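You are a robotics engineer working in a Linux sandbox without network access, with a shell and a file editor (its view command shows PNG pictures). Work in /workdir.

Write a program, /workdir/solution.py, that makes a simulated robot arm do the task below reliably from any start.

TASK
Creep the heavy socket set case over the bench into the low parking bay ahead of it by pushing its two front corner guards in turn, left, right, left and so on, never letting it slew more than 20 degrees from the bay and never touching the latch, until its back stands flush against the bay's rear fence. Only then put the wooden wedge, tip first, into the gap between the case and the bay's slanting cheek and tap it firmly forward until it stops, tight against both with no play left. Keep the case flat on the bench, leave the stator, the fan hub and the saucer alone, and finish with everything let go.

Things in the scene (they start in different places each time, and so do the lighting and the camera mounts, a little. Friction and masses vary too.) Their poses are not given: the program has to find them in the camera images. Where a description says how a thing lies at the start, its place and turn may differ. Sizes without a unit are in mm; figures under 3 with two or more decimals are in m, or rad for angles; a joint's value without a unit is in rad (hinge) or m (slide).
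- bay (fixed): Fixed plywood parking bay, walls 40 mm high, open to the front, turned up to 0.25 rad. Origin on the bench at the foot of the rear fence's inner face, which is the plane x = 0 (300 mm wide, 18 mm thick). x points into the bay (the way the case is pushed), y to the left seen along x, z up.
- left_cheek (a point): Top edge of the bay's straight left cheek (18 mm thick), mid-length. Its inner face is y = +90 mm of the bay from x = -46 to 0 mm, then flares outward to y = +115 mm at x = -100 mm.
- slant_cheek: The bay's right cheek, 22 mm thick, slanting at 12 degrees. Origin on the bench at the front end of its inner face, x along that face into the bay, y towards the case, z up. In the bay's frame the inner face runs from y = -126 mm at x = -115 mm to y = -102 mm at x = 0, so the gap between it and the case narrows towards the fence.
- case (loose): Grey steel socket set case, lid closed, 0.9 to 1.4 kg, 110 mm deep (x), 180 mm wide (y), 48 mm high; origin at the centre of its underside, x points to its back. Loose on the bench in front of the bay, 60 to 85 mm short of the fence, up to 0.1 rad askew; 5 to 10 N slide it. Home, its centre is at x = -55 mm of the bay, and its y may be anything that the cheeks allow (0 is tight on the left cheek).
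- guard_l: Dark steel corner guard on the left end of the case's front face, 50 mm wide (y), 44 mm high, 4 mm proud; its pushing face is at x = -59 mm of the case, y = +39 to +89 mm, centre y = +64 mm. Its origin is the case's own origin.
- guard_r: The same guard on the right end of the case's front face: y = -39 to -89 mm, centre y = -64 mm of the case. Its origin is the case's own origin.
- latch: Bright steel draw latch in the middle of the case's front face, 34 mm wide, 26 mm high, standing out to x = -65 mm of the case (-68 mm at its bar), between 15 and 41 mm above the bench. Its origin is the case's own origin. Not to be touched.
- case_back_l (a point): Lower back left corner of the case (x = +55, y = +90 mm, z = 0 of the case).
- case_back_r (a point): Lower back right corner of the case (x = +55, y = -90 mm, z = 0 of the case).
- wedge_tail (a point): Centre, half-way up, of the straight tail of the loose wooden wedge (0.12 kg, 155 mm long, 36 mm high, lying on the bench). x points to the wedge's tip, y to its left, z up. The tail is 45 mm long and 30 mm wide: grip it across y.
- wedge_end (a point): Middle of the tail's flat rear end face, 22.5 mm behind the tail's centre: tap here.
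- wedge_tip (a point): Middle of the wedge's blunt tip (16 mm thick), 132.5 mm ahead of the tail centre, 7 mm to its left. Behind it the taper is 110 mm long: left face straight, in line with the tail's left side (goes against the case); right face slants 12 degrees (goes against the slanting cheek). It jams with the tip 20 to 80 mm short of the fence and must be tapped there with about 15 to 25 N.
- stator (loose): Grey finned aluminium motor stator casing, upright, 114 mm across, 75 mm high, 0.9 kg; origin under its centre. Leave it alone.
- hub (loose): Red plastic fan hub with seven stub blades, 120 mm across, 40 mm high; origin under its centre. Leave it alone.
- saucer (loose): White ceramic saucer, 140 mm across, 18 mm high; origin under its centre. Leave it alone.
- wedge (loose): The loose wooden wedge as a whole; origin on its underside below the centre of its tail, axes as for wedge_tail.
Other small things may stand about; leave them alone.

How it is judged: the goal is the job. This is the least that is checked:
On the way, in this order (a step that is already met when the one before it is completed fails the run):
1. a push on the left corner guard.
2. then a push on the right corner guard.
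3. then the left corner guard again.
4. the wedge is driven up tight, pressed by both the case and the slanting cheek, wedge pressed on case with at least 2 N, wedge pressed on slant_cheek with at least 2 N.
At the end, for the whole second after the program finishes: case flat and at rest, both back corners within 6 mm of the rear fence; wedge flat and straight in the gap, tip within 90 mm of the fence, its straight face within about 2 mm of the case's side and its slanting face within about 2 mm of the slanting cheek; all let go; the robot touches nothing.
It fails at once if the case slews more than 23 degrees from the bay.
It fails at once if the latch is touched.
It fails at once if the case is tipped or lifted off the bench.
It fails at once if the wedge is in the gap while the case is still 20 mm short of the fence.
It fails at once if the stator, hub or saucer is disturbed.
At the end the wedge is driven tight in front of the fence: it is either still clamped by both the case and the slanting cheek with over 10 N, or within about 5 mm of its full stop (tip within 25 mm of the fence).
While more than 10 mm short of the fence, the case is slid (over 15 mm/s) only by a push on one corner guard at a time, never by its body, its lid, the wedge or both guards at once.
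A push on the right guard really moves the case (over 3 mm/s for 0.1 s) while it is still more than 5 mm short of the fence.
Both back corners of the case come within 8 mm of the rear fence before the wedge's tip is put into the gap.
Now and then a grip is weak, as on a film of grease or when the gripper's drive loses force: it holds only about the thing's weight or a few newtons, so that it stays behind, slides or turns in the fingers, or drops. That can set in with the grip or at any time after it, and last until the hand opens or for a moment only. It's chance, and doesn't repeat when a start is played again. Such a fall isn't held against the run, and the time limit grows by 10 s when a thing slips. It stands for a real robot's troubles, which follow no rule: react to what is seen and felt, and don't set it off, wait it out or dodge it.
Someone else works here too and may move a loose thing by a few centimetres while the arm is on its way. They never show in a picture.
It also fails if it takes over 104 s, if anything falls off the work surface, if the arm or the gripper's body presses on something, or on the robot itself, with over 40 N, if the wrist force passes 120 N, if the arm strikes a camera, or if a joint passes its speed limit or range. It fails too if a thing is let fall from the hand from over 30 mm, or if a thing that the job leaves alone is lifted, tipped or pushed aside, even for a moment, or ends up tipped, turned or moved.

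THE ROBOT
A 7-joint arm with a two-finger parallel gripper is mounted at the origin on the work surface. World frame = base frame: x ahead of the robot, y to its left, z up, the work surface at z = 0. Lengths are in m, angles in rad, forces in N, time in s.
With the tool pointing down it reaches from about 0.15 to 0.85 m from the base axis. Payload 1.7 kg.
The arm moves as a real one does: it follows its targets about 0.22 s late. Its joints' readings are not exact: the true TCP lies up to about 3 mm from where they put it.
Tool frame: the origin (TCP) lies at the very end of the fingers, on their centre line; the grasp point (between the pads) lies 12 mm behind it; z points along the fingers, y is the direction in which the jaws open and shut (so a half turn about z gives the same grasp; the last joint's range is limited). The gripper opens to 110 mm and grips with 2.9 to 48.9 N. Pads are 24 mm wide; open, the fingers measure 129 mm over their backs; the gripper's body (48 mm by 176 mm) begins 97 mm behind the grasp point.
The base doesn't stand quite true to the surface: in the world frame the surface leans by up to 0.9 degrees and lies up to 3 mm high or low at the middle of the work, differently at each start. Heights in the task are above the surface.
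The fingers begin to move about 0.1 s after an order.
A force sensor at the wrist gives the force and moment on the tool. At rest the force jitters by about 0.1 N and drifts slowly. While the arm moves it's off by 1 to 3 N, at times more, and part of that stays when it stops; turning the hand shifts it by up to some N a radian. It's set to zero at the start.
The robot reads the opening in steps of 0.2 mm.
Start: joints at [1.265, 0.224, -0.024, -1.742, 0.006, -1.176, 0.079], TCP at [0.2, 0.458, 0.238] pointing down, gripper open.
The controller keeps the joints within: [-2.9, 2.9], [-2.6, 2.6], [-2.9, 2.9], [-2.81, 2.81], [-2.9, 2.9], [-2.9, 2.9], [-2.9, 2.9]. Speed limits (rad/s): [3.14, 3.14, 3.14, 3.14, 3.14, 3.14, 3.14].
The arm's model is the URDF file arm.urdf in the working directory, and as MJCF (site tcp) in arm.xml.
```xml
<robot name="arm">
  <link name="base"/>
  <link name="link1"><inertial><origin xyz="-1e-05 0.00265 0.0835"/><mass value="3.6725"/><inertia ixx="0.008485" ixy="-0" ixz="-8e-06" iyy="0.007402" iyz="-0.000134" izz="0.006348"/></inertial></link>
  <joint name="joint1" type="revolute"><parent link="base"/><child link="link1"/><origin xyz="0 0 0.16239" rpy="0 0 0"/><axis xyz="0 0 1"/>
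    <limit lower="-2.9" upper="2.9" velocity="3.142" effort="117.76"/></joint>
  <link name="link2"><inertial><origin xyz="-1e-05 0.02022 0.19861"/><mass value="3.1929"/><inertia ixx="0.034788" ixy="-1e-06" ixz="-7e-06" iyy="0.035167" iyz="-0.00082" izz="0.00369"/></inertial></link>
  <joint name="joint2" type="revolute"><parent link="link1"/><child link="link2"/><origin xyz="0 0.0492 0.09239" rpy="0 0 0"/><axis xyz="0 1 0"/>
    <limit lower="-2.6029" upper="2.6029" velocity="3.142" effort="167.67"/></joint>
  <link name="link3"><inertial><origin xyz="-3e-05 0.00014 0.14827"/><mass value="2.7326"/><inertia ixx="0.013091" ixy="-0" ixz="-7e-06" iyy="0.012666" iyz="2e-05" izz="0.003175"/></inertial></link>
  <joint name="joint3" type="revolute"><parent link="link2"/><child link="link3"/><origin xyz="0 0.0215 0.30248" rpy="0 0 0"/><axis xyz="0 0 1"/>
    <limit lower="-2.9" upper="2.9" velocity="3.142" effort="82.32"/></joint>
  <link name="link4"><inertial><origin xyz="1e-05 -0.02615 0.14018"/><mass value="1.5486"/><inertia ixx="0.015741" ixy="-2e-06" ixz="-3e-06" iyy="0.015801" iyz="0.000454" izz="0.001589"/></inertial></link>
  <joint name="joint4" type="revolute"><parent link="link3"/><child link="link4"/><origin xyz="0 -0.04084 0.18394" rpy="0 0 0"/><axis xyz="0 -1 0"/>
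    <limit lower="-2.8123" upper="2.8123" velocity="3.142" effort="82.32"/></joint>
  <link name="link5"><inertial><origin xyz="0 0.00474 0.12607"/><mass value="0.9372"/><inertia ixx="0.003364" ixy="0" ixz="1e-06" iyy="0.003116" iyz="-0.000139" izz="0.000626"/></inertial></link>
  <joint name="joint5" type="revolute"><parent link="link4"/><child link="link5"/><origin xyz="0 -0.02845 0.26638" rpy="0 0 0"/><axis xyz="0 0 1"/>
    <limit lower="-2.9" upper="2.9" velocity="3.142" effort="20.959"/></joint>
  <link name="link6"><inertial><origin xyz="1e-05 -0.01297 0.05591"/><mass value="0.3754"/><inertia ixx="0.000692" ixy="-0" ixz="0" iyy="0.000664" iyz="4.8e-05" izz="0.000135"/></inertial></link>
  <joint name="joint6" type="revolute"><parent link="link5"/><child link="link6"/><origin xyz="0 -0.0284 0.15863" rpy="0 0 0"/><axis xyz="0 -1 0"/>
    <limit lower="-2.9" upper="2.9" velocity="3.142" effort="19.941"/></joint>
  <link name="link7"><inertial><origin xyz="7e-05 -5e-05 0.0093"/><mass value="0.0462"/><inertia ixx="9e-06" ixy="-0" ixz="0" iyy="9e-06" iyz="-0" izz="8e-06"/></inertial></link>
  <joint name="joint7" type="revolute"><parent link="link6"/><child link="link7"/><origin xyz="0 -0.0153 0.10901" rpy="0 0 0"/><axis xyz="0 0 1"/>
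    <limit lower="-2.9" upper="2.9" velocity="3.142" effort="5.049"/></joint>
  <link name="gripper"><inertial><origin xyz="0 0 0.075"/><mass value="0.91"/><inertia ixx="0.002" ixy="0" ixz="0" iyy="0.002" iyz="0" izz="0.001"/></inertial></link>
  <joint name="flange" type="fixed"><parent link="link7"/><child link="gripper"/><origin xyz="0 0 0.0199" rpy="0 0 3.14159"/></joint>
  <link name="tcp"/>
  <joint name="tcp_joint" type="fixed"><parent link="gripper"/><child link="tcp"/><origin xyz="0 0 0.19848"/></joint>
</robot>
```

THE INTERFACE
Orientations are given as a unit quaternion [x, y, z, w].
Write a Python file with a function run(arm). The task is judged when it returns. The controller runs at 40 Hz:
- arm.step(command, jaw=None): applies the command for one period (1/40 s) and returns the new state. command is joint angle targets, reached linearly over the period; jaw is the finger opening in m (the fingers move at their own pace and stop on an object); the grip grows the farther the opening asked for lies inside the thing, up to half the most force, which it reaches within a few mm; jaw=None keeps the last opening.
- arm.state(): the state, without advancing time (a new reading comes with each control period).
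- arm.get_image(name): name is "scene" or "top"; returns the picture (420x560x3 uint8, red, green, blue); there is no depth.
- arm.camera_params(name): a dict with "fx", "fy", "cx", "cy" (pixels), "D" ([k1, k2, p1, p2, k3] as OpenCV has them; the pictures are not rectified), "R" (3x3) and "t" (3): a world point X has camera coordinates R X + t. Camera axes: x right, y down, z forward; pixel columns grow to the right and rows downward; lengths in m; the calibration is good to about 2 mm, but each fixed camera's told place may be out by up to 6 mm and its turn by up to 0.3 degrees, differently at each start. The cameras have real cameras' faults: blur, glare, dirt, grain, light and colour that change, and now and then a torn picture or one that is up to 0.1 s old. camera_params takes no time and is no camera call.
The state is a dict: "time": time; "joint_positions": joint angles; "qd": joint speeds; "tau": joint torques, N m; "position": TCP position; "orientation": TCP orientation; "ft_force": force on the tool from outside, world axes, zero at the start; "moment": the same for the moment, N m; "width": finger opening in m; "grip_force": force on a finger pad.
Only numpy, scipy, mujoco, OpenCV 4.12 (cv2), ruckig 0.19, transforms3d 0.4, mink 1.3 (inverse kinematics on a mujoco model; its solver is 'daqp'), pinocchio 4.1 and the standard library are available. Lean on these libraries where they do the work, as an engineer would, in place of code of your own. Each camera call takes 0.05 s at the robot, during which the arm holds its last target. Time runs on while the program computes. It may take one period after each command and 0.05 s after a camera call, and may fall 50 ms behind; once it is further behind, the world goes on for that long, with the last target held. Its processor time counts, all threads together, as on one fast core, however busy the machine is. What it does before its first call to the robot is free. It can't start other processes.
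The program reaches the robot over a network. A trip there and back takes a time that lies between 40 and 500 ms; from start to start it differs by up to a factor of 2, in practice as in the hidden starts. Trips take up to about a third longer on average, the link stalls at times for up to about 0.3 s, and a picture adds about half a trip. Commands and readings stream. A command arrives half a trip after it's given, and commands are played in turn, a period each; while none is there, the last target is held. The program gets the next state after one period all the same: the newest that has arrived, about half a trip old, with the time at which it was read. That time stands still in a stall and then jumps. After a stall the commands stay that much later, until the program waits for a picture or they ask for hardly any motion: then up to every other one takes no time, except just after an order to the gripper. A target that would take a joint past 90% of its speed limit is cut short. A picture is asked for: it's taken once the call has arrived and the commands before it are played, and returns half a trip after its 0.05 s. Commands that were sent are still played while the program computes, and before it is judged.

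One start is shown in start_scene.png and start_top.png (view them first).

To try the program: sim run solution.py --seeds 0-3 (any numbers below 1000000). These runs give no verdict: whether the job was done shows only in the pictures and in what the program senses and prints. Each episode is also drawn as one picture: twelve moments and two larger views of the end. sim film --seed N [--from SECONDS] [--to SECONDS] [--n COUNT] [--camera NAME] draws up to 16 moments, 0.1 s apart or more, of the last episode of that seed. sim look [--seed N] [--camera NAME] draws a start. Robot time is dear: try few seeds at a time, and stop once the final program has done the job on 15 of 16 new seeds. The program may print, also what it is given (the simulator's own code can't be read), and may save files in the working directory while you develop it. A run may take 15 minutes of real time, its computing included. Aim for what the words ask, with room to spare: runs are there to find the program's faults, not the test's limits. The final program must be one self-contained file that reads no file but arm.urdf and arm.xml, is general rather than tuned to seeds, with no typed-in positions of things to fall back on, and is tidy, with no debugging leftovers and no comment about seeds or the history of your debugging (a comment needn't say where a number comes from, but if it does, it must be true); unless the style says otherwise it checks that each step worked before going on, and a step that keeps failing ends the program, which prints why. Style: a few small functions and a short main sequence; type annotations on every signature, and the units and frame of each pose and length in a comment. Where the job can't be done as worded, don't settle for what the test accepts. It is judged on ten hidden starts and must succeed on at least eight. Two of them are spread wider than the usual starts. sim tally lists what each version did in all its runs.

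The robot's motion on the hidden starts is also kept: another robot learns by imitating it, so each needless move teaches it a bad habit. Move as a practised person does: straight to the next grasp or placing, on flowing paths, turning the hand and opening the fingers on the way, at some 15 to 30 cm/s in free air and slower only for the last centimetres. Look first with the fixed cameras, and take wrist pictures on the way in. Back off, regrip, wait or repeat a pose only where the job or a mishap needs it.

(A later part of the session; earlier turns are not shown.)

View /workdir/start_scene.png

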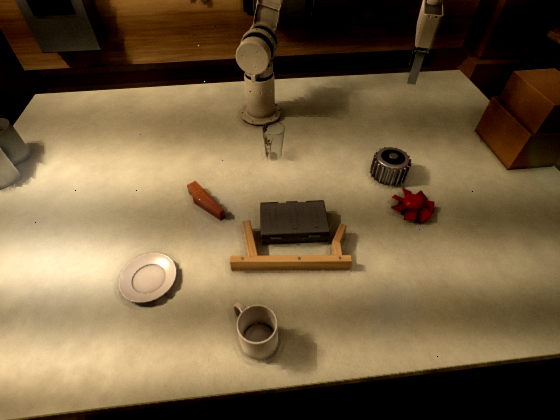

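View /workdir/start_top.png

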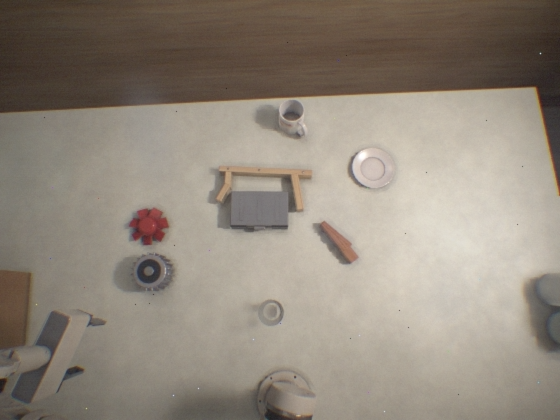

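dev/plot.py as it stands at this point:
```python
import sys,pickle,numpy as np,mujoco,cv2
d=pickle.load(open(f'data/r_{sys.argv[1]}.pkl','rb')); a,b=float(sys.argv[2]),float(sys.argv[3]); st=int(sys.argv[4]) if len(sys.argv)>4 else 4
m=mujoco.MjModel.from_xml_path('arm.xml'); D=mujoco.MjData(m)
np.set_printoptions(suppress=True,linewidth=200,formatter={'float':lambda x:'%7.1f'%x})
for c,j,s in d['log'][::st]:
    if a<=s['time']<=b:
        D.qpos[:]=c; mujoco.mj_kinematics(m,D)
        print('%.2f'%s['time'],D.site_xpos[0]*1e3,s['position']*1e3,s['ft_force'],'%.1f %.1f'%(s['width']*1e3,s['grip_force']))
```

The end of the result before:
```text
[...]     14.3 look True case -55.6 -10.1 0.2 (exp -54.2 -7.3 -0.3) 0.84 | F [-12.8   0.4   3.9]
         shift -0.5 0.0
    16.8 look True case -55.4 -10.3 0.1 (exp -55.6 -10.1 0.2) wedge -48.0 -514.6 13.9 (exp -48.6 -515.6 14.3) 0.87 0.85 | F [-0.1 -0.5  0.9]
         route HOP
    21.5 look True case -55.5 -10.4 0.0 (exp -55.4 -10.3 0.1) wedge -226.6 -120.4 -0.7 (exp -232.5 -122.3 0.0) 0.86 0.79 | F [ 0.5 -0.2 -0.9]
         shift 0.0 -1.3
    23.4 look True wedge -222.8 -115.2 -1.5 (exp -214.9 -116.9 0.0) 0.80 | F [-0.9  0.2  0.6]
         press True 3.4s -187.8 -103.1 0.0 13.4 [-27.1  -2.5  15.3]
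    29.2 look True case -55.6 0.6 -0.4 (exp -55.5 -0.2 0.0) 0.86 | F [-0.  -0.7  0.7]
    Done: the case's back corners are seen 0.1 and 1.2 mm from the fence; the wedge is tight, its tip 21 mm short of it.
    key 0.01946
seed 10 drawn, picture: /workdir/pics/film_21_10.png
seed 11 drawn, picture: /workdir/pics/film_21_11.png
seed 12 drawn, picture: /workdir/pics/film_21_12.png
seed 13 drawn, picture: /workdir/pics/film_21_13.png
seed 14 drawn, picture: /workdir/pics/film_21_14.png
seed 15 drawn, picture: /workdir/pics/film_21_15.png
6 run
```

```bash
cd /workdir; python dev/plot.py 0.01145 21.2 28.3 4; python dev/plot.py 0.03330 20 22 4;  python dev/plot.py 0.01946 21.4 30 4
```

```text
21.31 [  387.8  -347.9    69.7] [  389.0  -346.0    70.1] [    0.7     0.6     0.0] 64.0 0.0
21.42 [  380.5  -358.9    67.7] [  388.8  -346.2    70.1] [    0.6     0.5     0.2] 64.0 0.0
21.51 [  372.7  -370.7    61.9] [  388.6  -346.6    70.0] [    0.8     0.4    -0.2] 64.0 0.0
21.51 [  371.0  -373.3    46.2] [  388.6  -346.6    70.0] [    0.8     0.4    -0.2] 64.0 0.0
21.51 [  371.0  -373.3    30.3] [  388.6  -346.6    70.0] [    0.8     0.4    -0.2] 64.0 0.0
21.81 [  371.0  -373.3    26.0] [  377.9  -362.3    66.6] [    1.2     0.0    -0.1] 64.0 0.0
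21.91 [  371.0  -373.3    26.0] [  376.4  -364.5    66.1] [    0.6     0.6     0.1] 64.0 0.0
22.02 [  371.0  -373.3    26.0] [  375.2  -367.8    63.8] [    1.0     0.4     1.0] 64.0 0.0
22.11 [  371.0  -373.3    26.0] [  374.4  -371.9    56.4] [    1.7    -1.4     0.6] 64.0 0.0
22.22 [  371.0  -373.3    26.0] [  372.4  -372.9    42.0] [    2.3    -0.4    -0.6] 64.0 0.0
22.32 [  371.0  -373.3    24.0] [  370.9  -372.4    32.2] [    1.4    -0.1    -0.1] 64.0 0.0
22.41 [  371.0  -373.3    19.0] [  370.9  -372.7    28.5] [    0.6     0.6     0.2] 64.0 0.0
22.51 [  371.0  -373.3    15.3] [  371.2  -373.2    27.2] [    0.4     0.6     0.7] 64.0 0.0
22.61 [  371.0  -373.3    13.7] [  371.5  -373.5    25.5] [    0.5     0.2     0.4] 64.0 0.0
22.71 [  371.0  -373.3    13.2] [  371.4  -373.4    21.8] [    1.5     0.9    -0.6] 64.0 0.0
22.81 [  371.0  -373.3    13.2] [  371.1  -373.2    18.0] [    0.7     0.8    -0.2] 64.0 0.0
22.91 [  371.0  -373.3    13.2] [  371.0  -373.2    15.4] [    0.8     0.2    -0.0] 64.0 0.0
23.02 [  371.0  -373.3    13.2] [  371.0  -373.2    14.1] [    0.4     0.7    -0.3] 52.9 0.0
23.07 [  371.0  -373.3    13.2] [  371.0  -373.2    13.8] [    0.8     0.8    -0.4] 45.2 0.0
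23.07 [  371.0  -373.3    13.2] [  371.0  -373.2    13.8] [    0.8     0.8    -0.4] 45.2 0.0
23.30 [  371.0  -373.3    16.1] [  371.1  -373.3    13.6] [    0.3     0.7     2.1] 29.9 24.4
23.42 [  371.1  -372.5    21.0] [  371.1  -373.3    13.6] [   -0.0     0.9     2.3] 29.9 24.4
23.52 [  371.9  -366.7    21.0] [  371.1  -373.3    13.6] [   -0.1     1.0     4.0] 29.9 24.4
23.62 [  373.8  -352.8    21.0] [  371.1  -373.3    13.6] [    0.5     0.5     1.5] 29.9 24.4
23.71 [  376.9  -330.5    21.0] [  370.3  -372.6    14.9] [    0.7     0.3    -1.5] 29.9 24.4
23.71 [  380.9  -301.5    21.0] [  370.3  -372.6    14.9] [    0.7     0.3    -1.5] 29.9 24.4
23.91 [  385.4  -268.7    21.0] [  371.6  -365.9    19.6] [   -1.7    -1.1    -1.4] 29.9 24.4
24.01 [  389.9  -235.9    21.0] [  372.9  -355.0    20.2] [    1.9     0.1    -0.6] 29.9 24.4
24.11 [  394.0  -206.8    21.0] [  374.6  -344.7    20.5] [    0.8    -0.7    -1.1] 29.9 24.4
24.21 [  397.1  -184.4    21.0] [  377.5  -327.3    20.5] [   -0.7    -0.4    -1.6] 29.9 24.4
24.31 [  399.3  -168.6    21.0] [  381.3  -301.8    20.5] [    2.1     1.4    -0.9] 29.9 24.4
24.41 [  402.7  -149.5    21.0] [  385.8  -271.9    20.6] [    0.4     0.8    -0.8] 29.9 24.4
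24.52 [  407.2  -125.6    21.0] [  390.5  -238.8    20.7] [   -0.2    -0.5    -1.6] 29.9 24.4
24.61 [  411.3  -104.0    21.0] [  393.9  -213.6    20.8] [   -1.5     1.1    -4.2] 29.9 24.4
24.72 [  413.2   -94.0    21.0] [  397.0  -189.4    20.9] [    1.1    -1.0    -1.8] 29.9 24.4
24.82 [  413.4   -93.3    21.0] [  399.8  -169.9    20.8] [    0.2    -0.6    -0.2] 29.9 24.4
24.91 [  413.4   -93.3    21.0] [  403.0  -150.8    20.8] [    0.8     1.0    -0.0] 29.9 24.4
25.38 [  413.4   -93.1    21.0] [  413.1   -94.5    20.8] [    0.5     0.3    -1.3] 29.9 24.4
25.48 [  414.1   -87.3    21.0] [  413.1   -94.0    20.9] [    0.8     0.3    -1.1] 29.9 24.4
25.58 [  414.2   -86.7    21.0] [  413.2   -93.8    20.9] [    0.4    -0.0    -1.4] 29.9 24.4
25.68 [  415.2   -86.8    20.9] [  413.4   -92.0    20.9] [    0.9    -0.3    -1.4] 29.9 24.4
25.78 [  417.9   -86.9    20.7] [  413.8   -89.3    21.0] [    0.7     0.6    -0.7] 29.9 24.4
25.88 [  422.7   -87.1    20.4] [  414.1   -87.7    21.0] [    0.6     0.5    -0.9] 29.9 24.4
25.97 [  429.5   -87.5    19.8] [  414.5   -87.1    21.0] [    0.3     0.7    -1.0] 29.9 24.4
26.07 [  437.9   -87.9    19.2] [  417.3   -87.0    21.1] [   -0.6     0.2    -0.9] 29.9 24.4
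26.18 [  447.1   -88.4    18.5] [  422.3   -87.3    20.8] [    0.3     0.3    -1.6] 29.9 24.4
26.28 [  456.3   -88.9    17.8] [  428.5   -87.7    20.2] [   -0.1    -0.5    -0.8] 29.9 24.4
26.38 [  464.7   -89.3    17.2] [  431.2   -87.8    18.6] [  -13.2     0.9     2.5] 29.9 24.4
26.48 [  464.7   -89.3    17.2] [  432.2   -88.1    16.2] [  -22.5     2.1     4.3] 29.9 24.4
26.57 [  464.7   -89.3    17.2] [  434.2   -88.5    14.4] [  -28.9     2.8     4.4] 29.9 24.4
26.67 [  464.7   -89.3    17.2] [  437.6   -88.9    13.6] [  -34.0     3.2    14.5] 29.9 24.4
26.77 [  464.7   -89.3    17.2] [  444.2   -89.5    13.3] [  -20.4    -1.2     7.7] 31.1 16.4
26.88 [  464.1   -89.2    17.1] [  446.6   -90.4    13.2] [  -23.9    -1.8     0.1] 42.5 12.8
26.89 [  454.6   -88.1    16.5] [  446.8   -90.5    13.1] [  -23.8    -2.8     0.3] 43.5 12.2
27.08 [  433.7   -85.6    15.1] [  447.4   -90.8    13.0] [  -24.6    -2.7     0.9] 45.9 13.7
27.18 [  412.7   -83.1    13.7] [  447.4   -90.8    13.0] [  -24.5    -2.7     0.8] 46.2 13.8
27.27 [  402.9   -81.9    13.0] [  447.3   -90.7    13.0] [  -21.6    -2.1     0.7] 46.2 12.7
27.38 [  402.4   -81.8    13.0] [  447.3   -90.6    13.2] [   -7.8    -0.4    -1.1] 45.9 5.5
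27.48 [  402.4   -81.8    13.0] [  443.7   -88.5    14.7] [    3.2     0.7     1.0] 45.9 0.1
28.04 [  403.5   -82.1    13.1] [  403.9   -82.2    13.2] [    1.3     0.7     1.1] 29.6 24.4
28.14 [  404.1   -82.3    13.1] [  403.4   -82.1    13.2] [    1.3     0.0     1.8] 29.6 24.4
28.24 [  404.1   -82.3    13.1] [  403.2   -82.0    13.2] [    1.2     0.1     2.2] 29.6 24.4
20.02 [  361.4  -303.0    21.0] [  443.1  -318.9    20.4] [    0.4     1.5    -2.3] 30.1 24.1
20.12 [  357.8  -278.9    21.0] [  414.0  -319.8    20.6] [   -1.0    -0.4     1.0] 30.1 24.1
20.23 [  355.4  -258.4    21.0] [  389.7  -317.6    20.8] [    0.2    -2.6    -0.4] 30.1 24.1
20.32 [  354.5  -250.3    21.0] [  373.2  -307.8    20.8] [    0.0    -1.2    -2.5] 30.1 24.1
20.43 [  354.4  -250.1    21.0] [  363.7  -290.7    20.8] [   -1.4     0.5    -1.2] 30.1 24.1
20.52 [  354.4  -250.1    21.0] [  358.4  -272.1    20.9] [    0.0     1.0    -1.8] 30.1 24.1
21.82 [  354.3  -249.2    21.0] [  354.4  -250.1    21.0] [    0.2     0.2    -1.1] 30.1 24.1
21.93 [  354.4  -249.1    21.0] [  354.4  -250.1    21.0] [    0.2     0.2    -1.1] 30.1 24.1
21.63 [  356.2    99.1    65.1] [  356.2    99.1    67.1] [    0.3    -0.4    -0.6] 30.1 24.2
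21.73 [  356.2    99.1    53.0] [  356.2    99.2    67.0] [    0.2    -0.5    -0.7] 30.1 24.2
21.83 [  356.2    99.1    34.8] [  356.4    99.3    66.8] [   -0.2    -0.0    -0.5] 30.1 24.2
21.93 [  356.9    99.2    22.5] [  358.0    99.9    64.3] [    0.2     0.2    -0.4] 30.1 24.2
22.03 [  364.0   100.3    17.8] [  358.1    99.8    54.8] [    0.2    -0.3    -0.1] 30.1 24.2
22.13 [  368.3   100.9    16.0] [  357.2    99.1    42.6] [    0.8    -1.4    -2.1] 30.1 24.2
22.23 [  368.4   100.9    16.0] [  357.5    98.7    31.4] [   -1.0    -0.6    -2.1] 30.1 24.2
22.33 [  368.4   100.9    16.0] [  359.8    99.0    23.3] [    0.1    -0.0    -0.3] 30.1 24.2
22.42 [  368.4   100.9    16.0] [  363.5    99.8    19.4] [    1.2    -0.9    -0.9] 30.1 24.2
22.52 [  368.4   100.9    16.0] [  366.4   100.3    18.0] [   -4.6    -0.9    19.8] 30.1 24.3
22.62 [  368.4   100.9    16.0] [  368.5   100.8    17.2] [    0.3    -0.7     0.6] 37.5 0.0
22.73 [  364.3   101.8    15.7] [  368.1   100.7    16.4] [   -0.4    -0.2     0.1] 45.2 0.0
22.82 [  348.9   105.4    14.5] [  368.3   100.8    16.2] [   -0.1    -0.1     0.6] 45.9 0.0
22.93 [  333.8   108.9    13.3] [  368.5   100.9    16.1] [    0.2    -0.1     1.0] 45.9 0.0
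23.03 [  330.0   109.7    13.0] [  365.1   102.0    15.5] [    0.5     1.4     1.0] 45.9 0.0
23.13 [  330.0   109.7    13.0] [  353.3   104.3    14.3] [    0.2     0.4     0.2] 45.9 0.0
23.48 [  330.0   109.7    13.0] [  331.7   109.8    13.3] [    0.4    -0.2    -0.0] 41.5 0.0
23.57 [  330.0   109.7    13.0] [  330.9   109.8    13.1] [    0.1    -0.4     0.4] 27.2 0.0
23.68 [  330.0   109.7    13.0] [  330.4   109.8    13.0] [   -0.2    -0.6     0.4] 11.4 0.0
23.77 [  330.2   109.8    13.0] [  330.2   109.7    13.0] [    0.1    -0.4     0.2] 1.5 0.0
23.88 [  336.0   110.8    13.0] [  330.1   109.7    13.0] [    0.2    -0.3     0.0] 0.5 0.0
23.97 [  339.1   110.3    13.0] [  330.1   109.8    13.0] [    0.1    -0.2     0.1] 0.5 0.0
24.07 [  342.0   109.7    13.0] [  330.5   110.0    13.1] [   -0.2    -0.5    -0.6] 0.5 0.0
24.18 [  343.9   109.2    13.0] [  333.6   110.7    13.3] [    0.7    -0.6     0.2] 0.5 0.0
24.27 [  346.6   108.6    13.0] [  337.2   110.7    13.3] [   -0.6    -0.5     0.7] 0.5 0.2
24.38 [  349.7   108.5    13.2] [  340.2   110.1    13.1] [   -0.7     0.3     1.1] 0.5 0.2
24.46 [  352.7   108.3    13.2] [  342.2   109.6    13.1] [   -0.6     0.3     0.5] 0.5 0.2
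24.57 [  355.5   108.3    13.1] [  345.3   108.9    13.0] [   -0.4     0.0    -0.0] 0.5 0.1
24.67 [  358.4   108.3    13.0] [  348.1   108.6    13.1] [    0.0    -0.1    -0.1] 0.5 0.1
24.77 [  361.3   108.2    13.0] [  351.3   108.4    13.1] [   -0.2     0.1    -0.6] 0.5 0.1
24.88 [  364.3   108.2    13.0] [  354.1   108.3    13.1] [    0.1    -0.2     0.4] 0.5 0.2
24.98 [  367.0   108.0    13.3] [  355.8   107.8    13.0] [   -3.0    -0.4     3.1] 0.5 1.5
25.07 [  369.5   108.0    13.5] [  358.8   107.8    12.9] [   -3.9    -0.6     3.7] 0.5 1.7
25.17 [  372.2   108.0    13.7] [  361.8   108.0    12.9] [   -3.5    -0.7     2.1] 0.5 1.5
25.27 [  375.3   108.0    13.5] [  364.9   108.0    13.0] [   -2.3     0.1    -0.2] 0.5 1.2
25.38 [  378.2   107.9    13.6] [  367.8   107.9    13.2] [   -2.9    -1.3    -0.1] 0.5 1.2
25.48 [  381.0   107.9    13.6] [  370.7   108.0    13.4] [   -2.1    -0.8     0.1] 0.5 1.1
25.57 [  383.9   107.9    13.5] [  373.7   108.0    13.5] [   -2.4    -0.9     0.3] 0.5 1.1
25.67 [  386.9   107.8    13.5] [  376.4   107.9    13.5] [   -2.6    -0.9    -0.8] 0.5 1.1
25.77 [  389.8   107.8    13.5] [  379.6   107.9    13.5] [   -2.2    -1.3    -0.2] 0.5 1.1
25.88 [  392.8   107.7    13.5] [  382.5   107.8    13.5] [   -2.9    -1.1    -0.0] 0.5 1.1
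25.96 [  395.7   107.7    13.5] [  384.9   107.8    13.5] [   -2.5    -1.1    -0.5] 0.5 1.0
26.07 [  398.2   107.7    13.5] [  388.3   107.8    13.5] [   -2.9    -0.9    -0.1] 0.5 1.0
26.16 [  401.3   107.6    13.4] [  390.8   107.8    13.5] [   -1.9    -1.6     0.1] 0.5 1.0
26.27 [  404.1   107.5    13.4] [  393.4   107.7    13.5] [   -2.1    -1.6     0.1] 0.5 1.0
26.38 [  406.5   107.4    13.4] [  395.5   107.6    13.5] [   -2.5    -1.8    -0.3] 0.5 1.0
26.48 [  408.9   107.4    13.4] [  398.3   107.6    13.5] [   -2.2    -2.1    -0.3] 0.5 1.0
26.57 [  411.6   107.4    13.4] [  400.9   107.5    13.5] [   -2.7    -1.8     0.2] 0.5 0.9
26.67 [  414.3   107.3    13.4] [  403.7   107.5    13.5] [   -2.4    -1.4     0.2] 0.5 0.7
26.77 [  417.0   107.3    13.4] [  405.8   107.4    13.5] [   -5.4    -0.5     4.0] 0.5 2.8
26.88 [  418.7   107.0    14.3] [  406.2   107.0    13.4] [  -11.2     0.2    12.4] 0.5 5.6
26.98 [  419.6   106.8    15.5] [  406.5   106.7    13.4] [  -17.0     1.2    19.4] 0.5 8.7
27.07 [  420.2   106.8    16.7] [  406.6   106.6    13.3] [  -22.7     2.0    24.8] 0.5 11.3
27.16 [  420.5   106.7    17.4] [  406.7   106.4    13.3] [  -26.0     2.4    26.1] 0.5 13.2
27.27 [  420.7   106.7    17.6] [  406.7   106.3    13.4] [  -27.1     3.2    19.9] 0.5 13.7
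27.38 [  420.0   106.9    17.4] [  406.8   106.2    13.5] [  -25.9     3.4    10.0] 0.5 13.1
27.46 [  410.0   109.1    15.3] [  406.8   106.1    13.6] [  -25.3     3.7     4.0] 0.5 12.6
27.57 [  401.1   111.2    13.1] [  406.8   106.1    13.7] [  -24.5     3.9     0.5] 0.5 12.3
27.68 [  408.1   109.6    13.4] [  406.8   106.2    13.6] [  -20.6    -0.2     3.0] 0.5 10.0
27.69 [  417.5   107.4    16.5] [  406.8   106.3    13.6] [  -18.8    -2.4     4.1] 0.5 8.9
27.88 [  420.8   106.7    17.6] [  407.7   109.6    13.6] [   -1.7    -1.8     0.3] 0.5 0.6
27.98 [  420.8   106.7    17.6] [  408.0   110.5    13.6] [   -1.7    -1.1     1.3] 0.5 0.7
28.07 [  420.8   106.7    17.6] [  407.9   110.1    13.9] [   -8.0     4.6    -2.6] 0.5 4.1
28.18 [  420.8   106.7    17.6] [  407.9   110.0    14.3] [  -17.3     9.3    -2.0] 0.5 9.4
28.27 [  418.8   107.1    17.4] [  407.9   109.9    14.3] [  -21.7    11.4    -0.5] 0.5 11.9
28.37 [  406.0   110.2    16.1] [  407.8   109.9    14.4] [  -23.3    12.1    -0.5] 0.5 12.8
28.48 [  391.7   113.7    17.6] [  407.8   109.9    14.4] [  -23.6    11.8    -1.1] 0.5 12.9
28.57 [  388.4   114.4    32.6] [  407.9   110.2    14.4] [  -15.4     4.7    -0.6] 0.5 8.1
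28.68 [  388.4   114.4    54.1] [  407.9   110.8    15.4] [    0.1     0.3     1.1] 0.5 0.0
28.77 [  388.4   114.4    67.9] [  400.7   112.9    19.5] [   -1.7     0.1     0.1] 0.5 0.0
28.88 [  388.4   114.4    70.0] [  393.4   113.8    30.3] [   -1.4     0.3     0.2] 0.5 0.0
```

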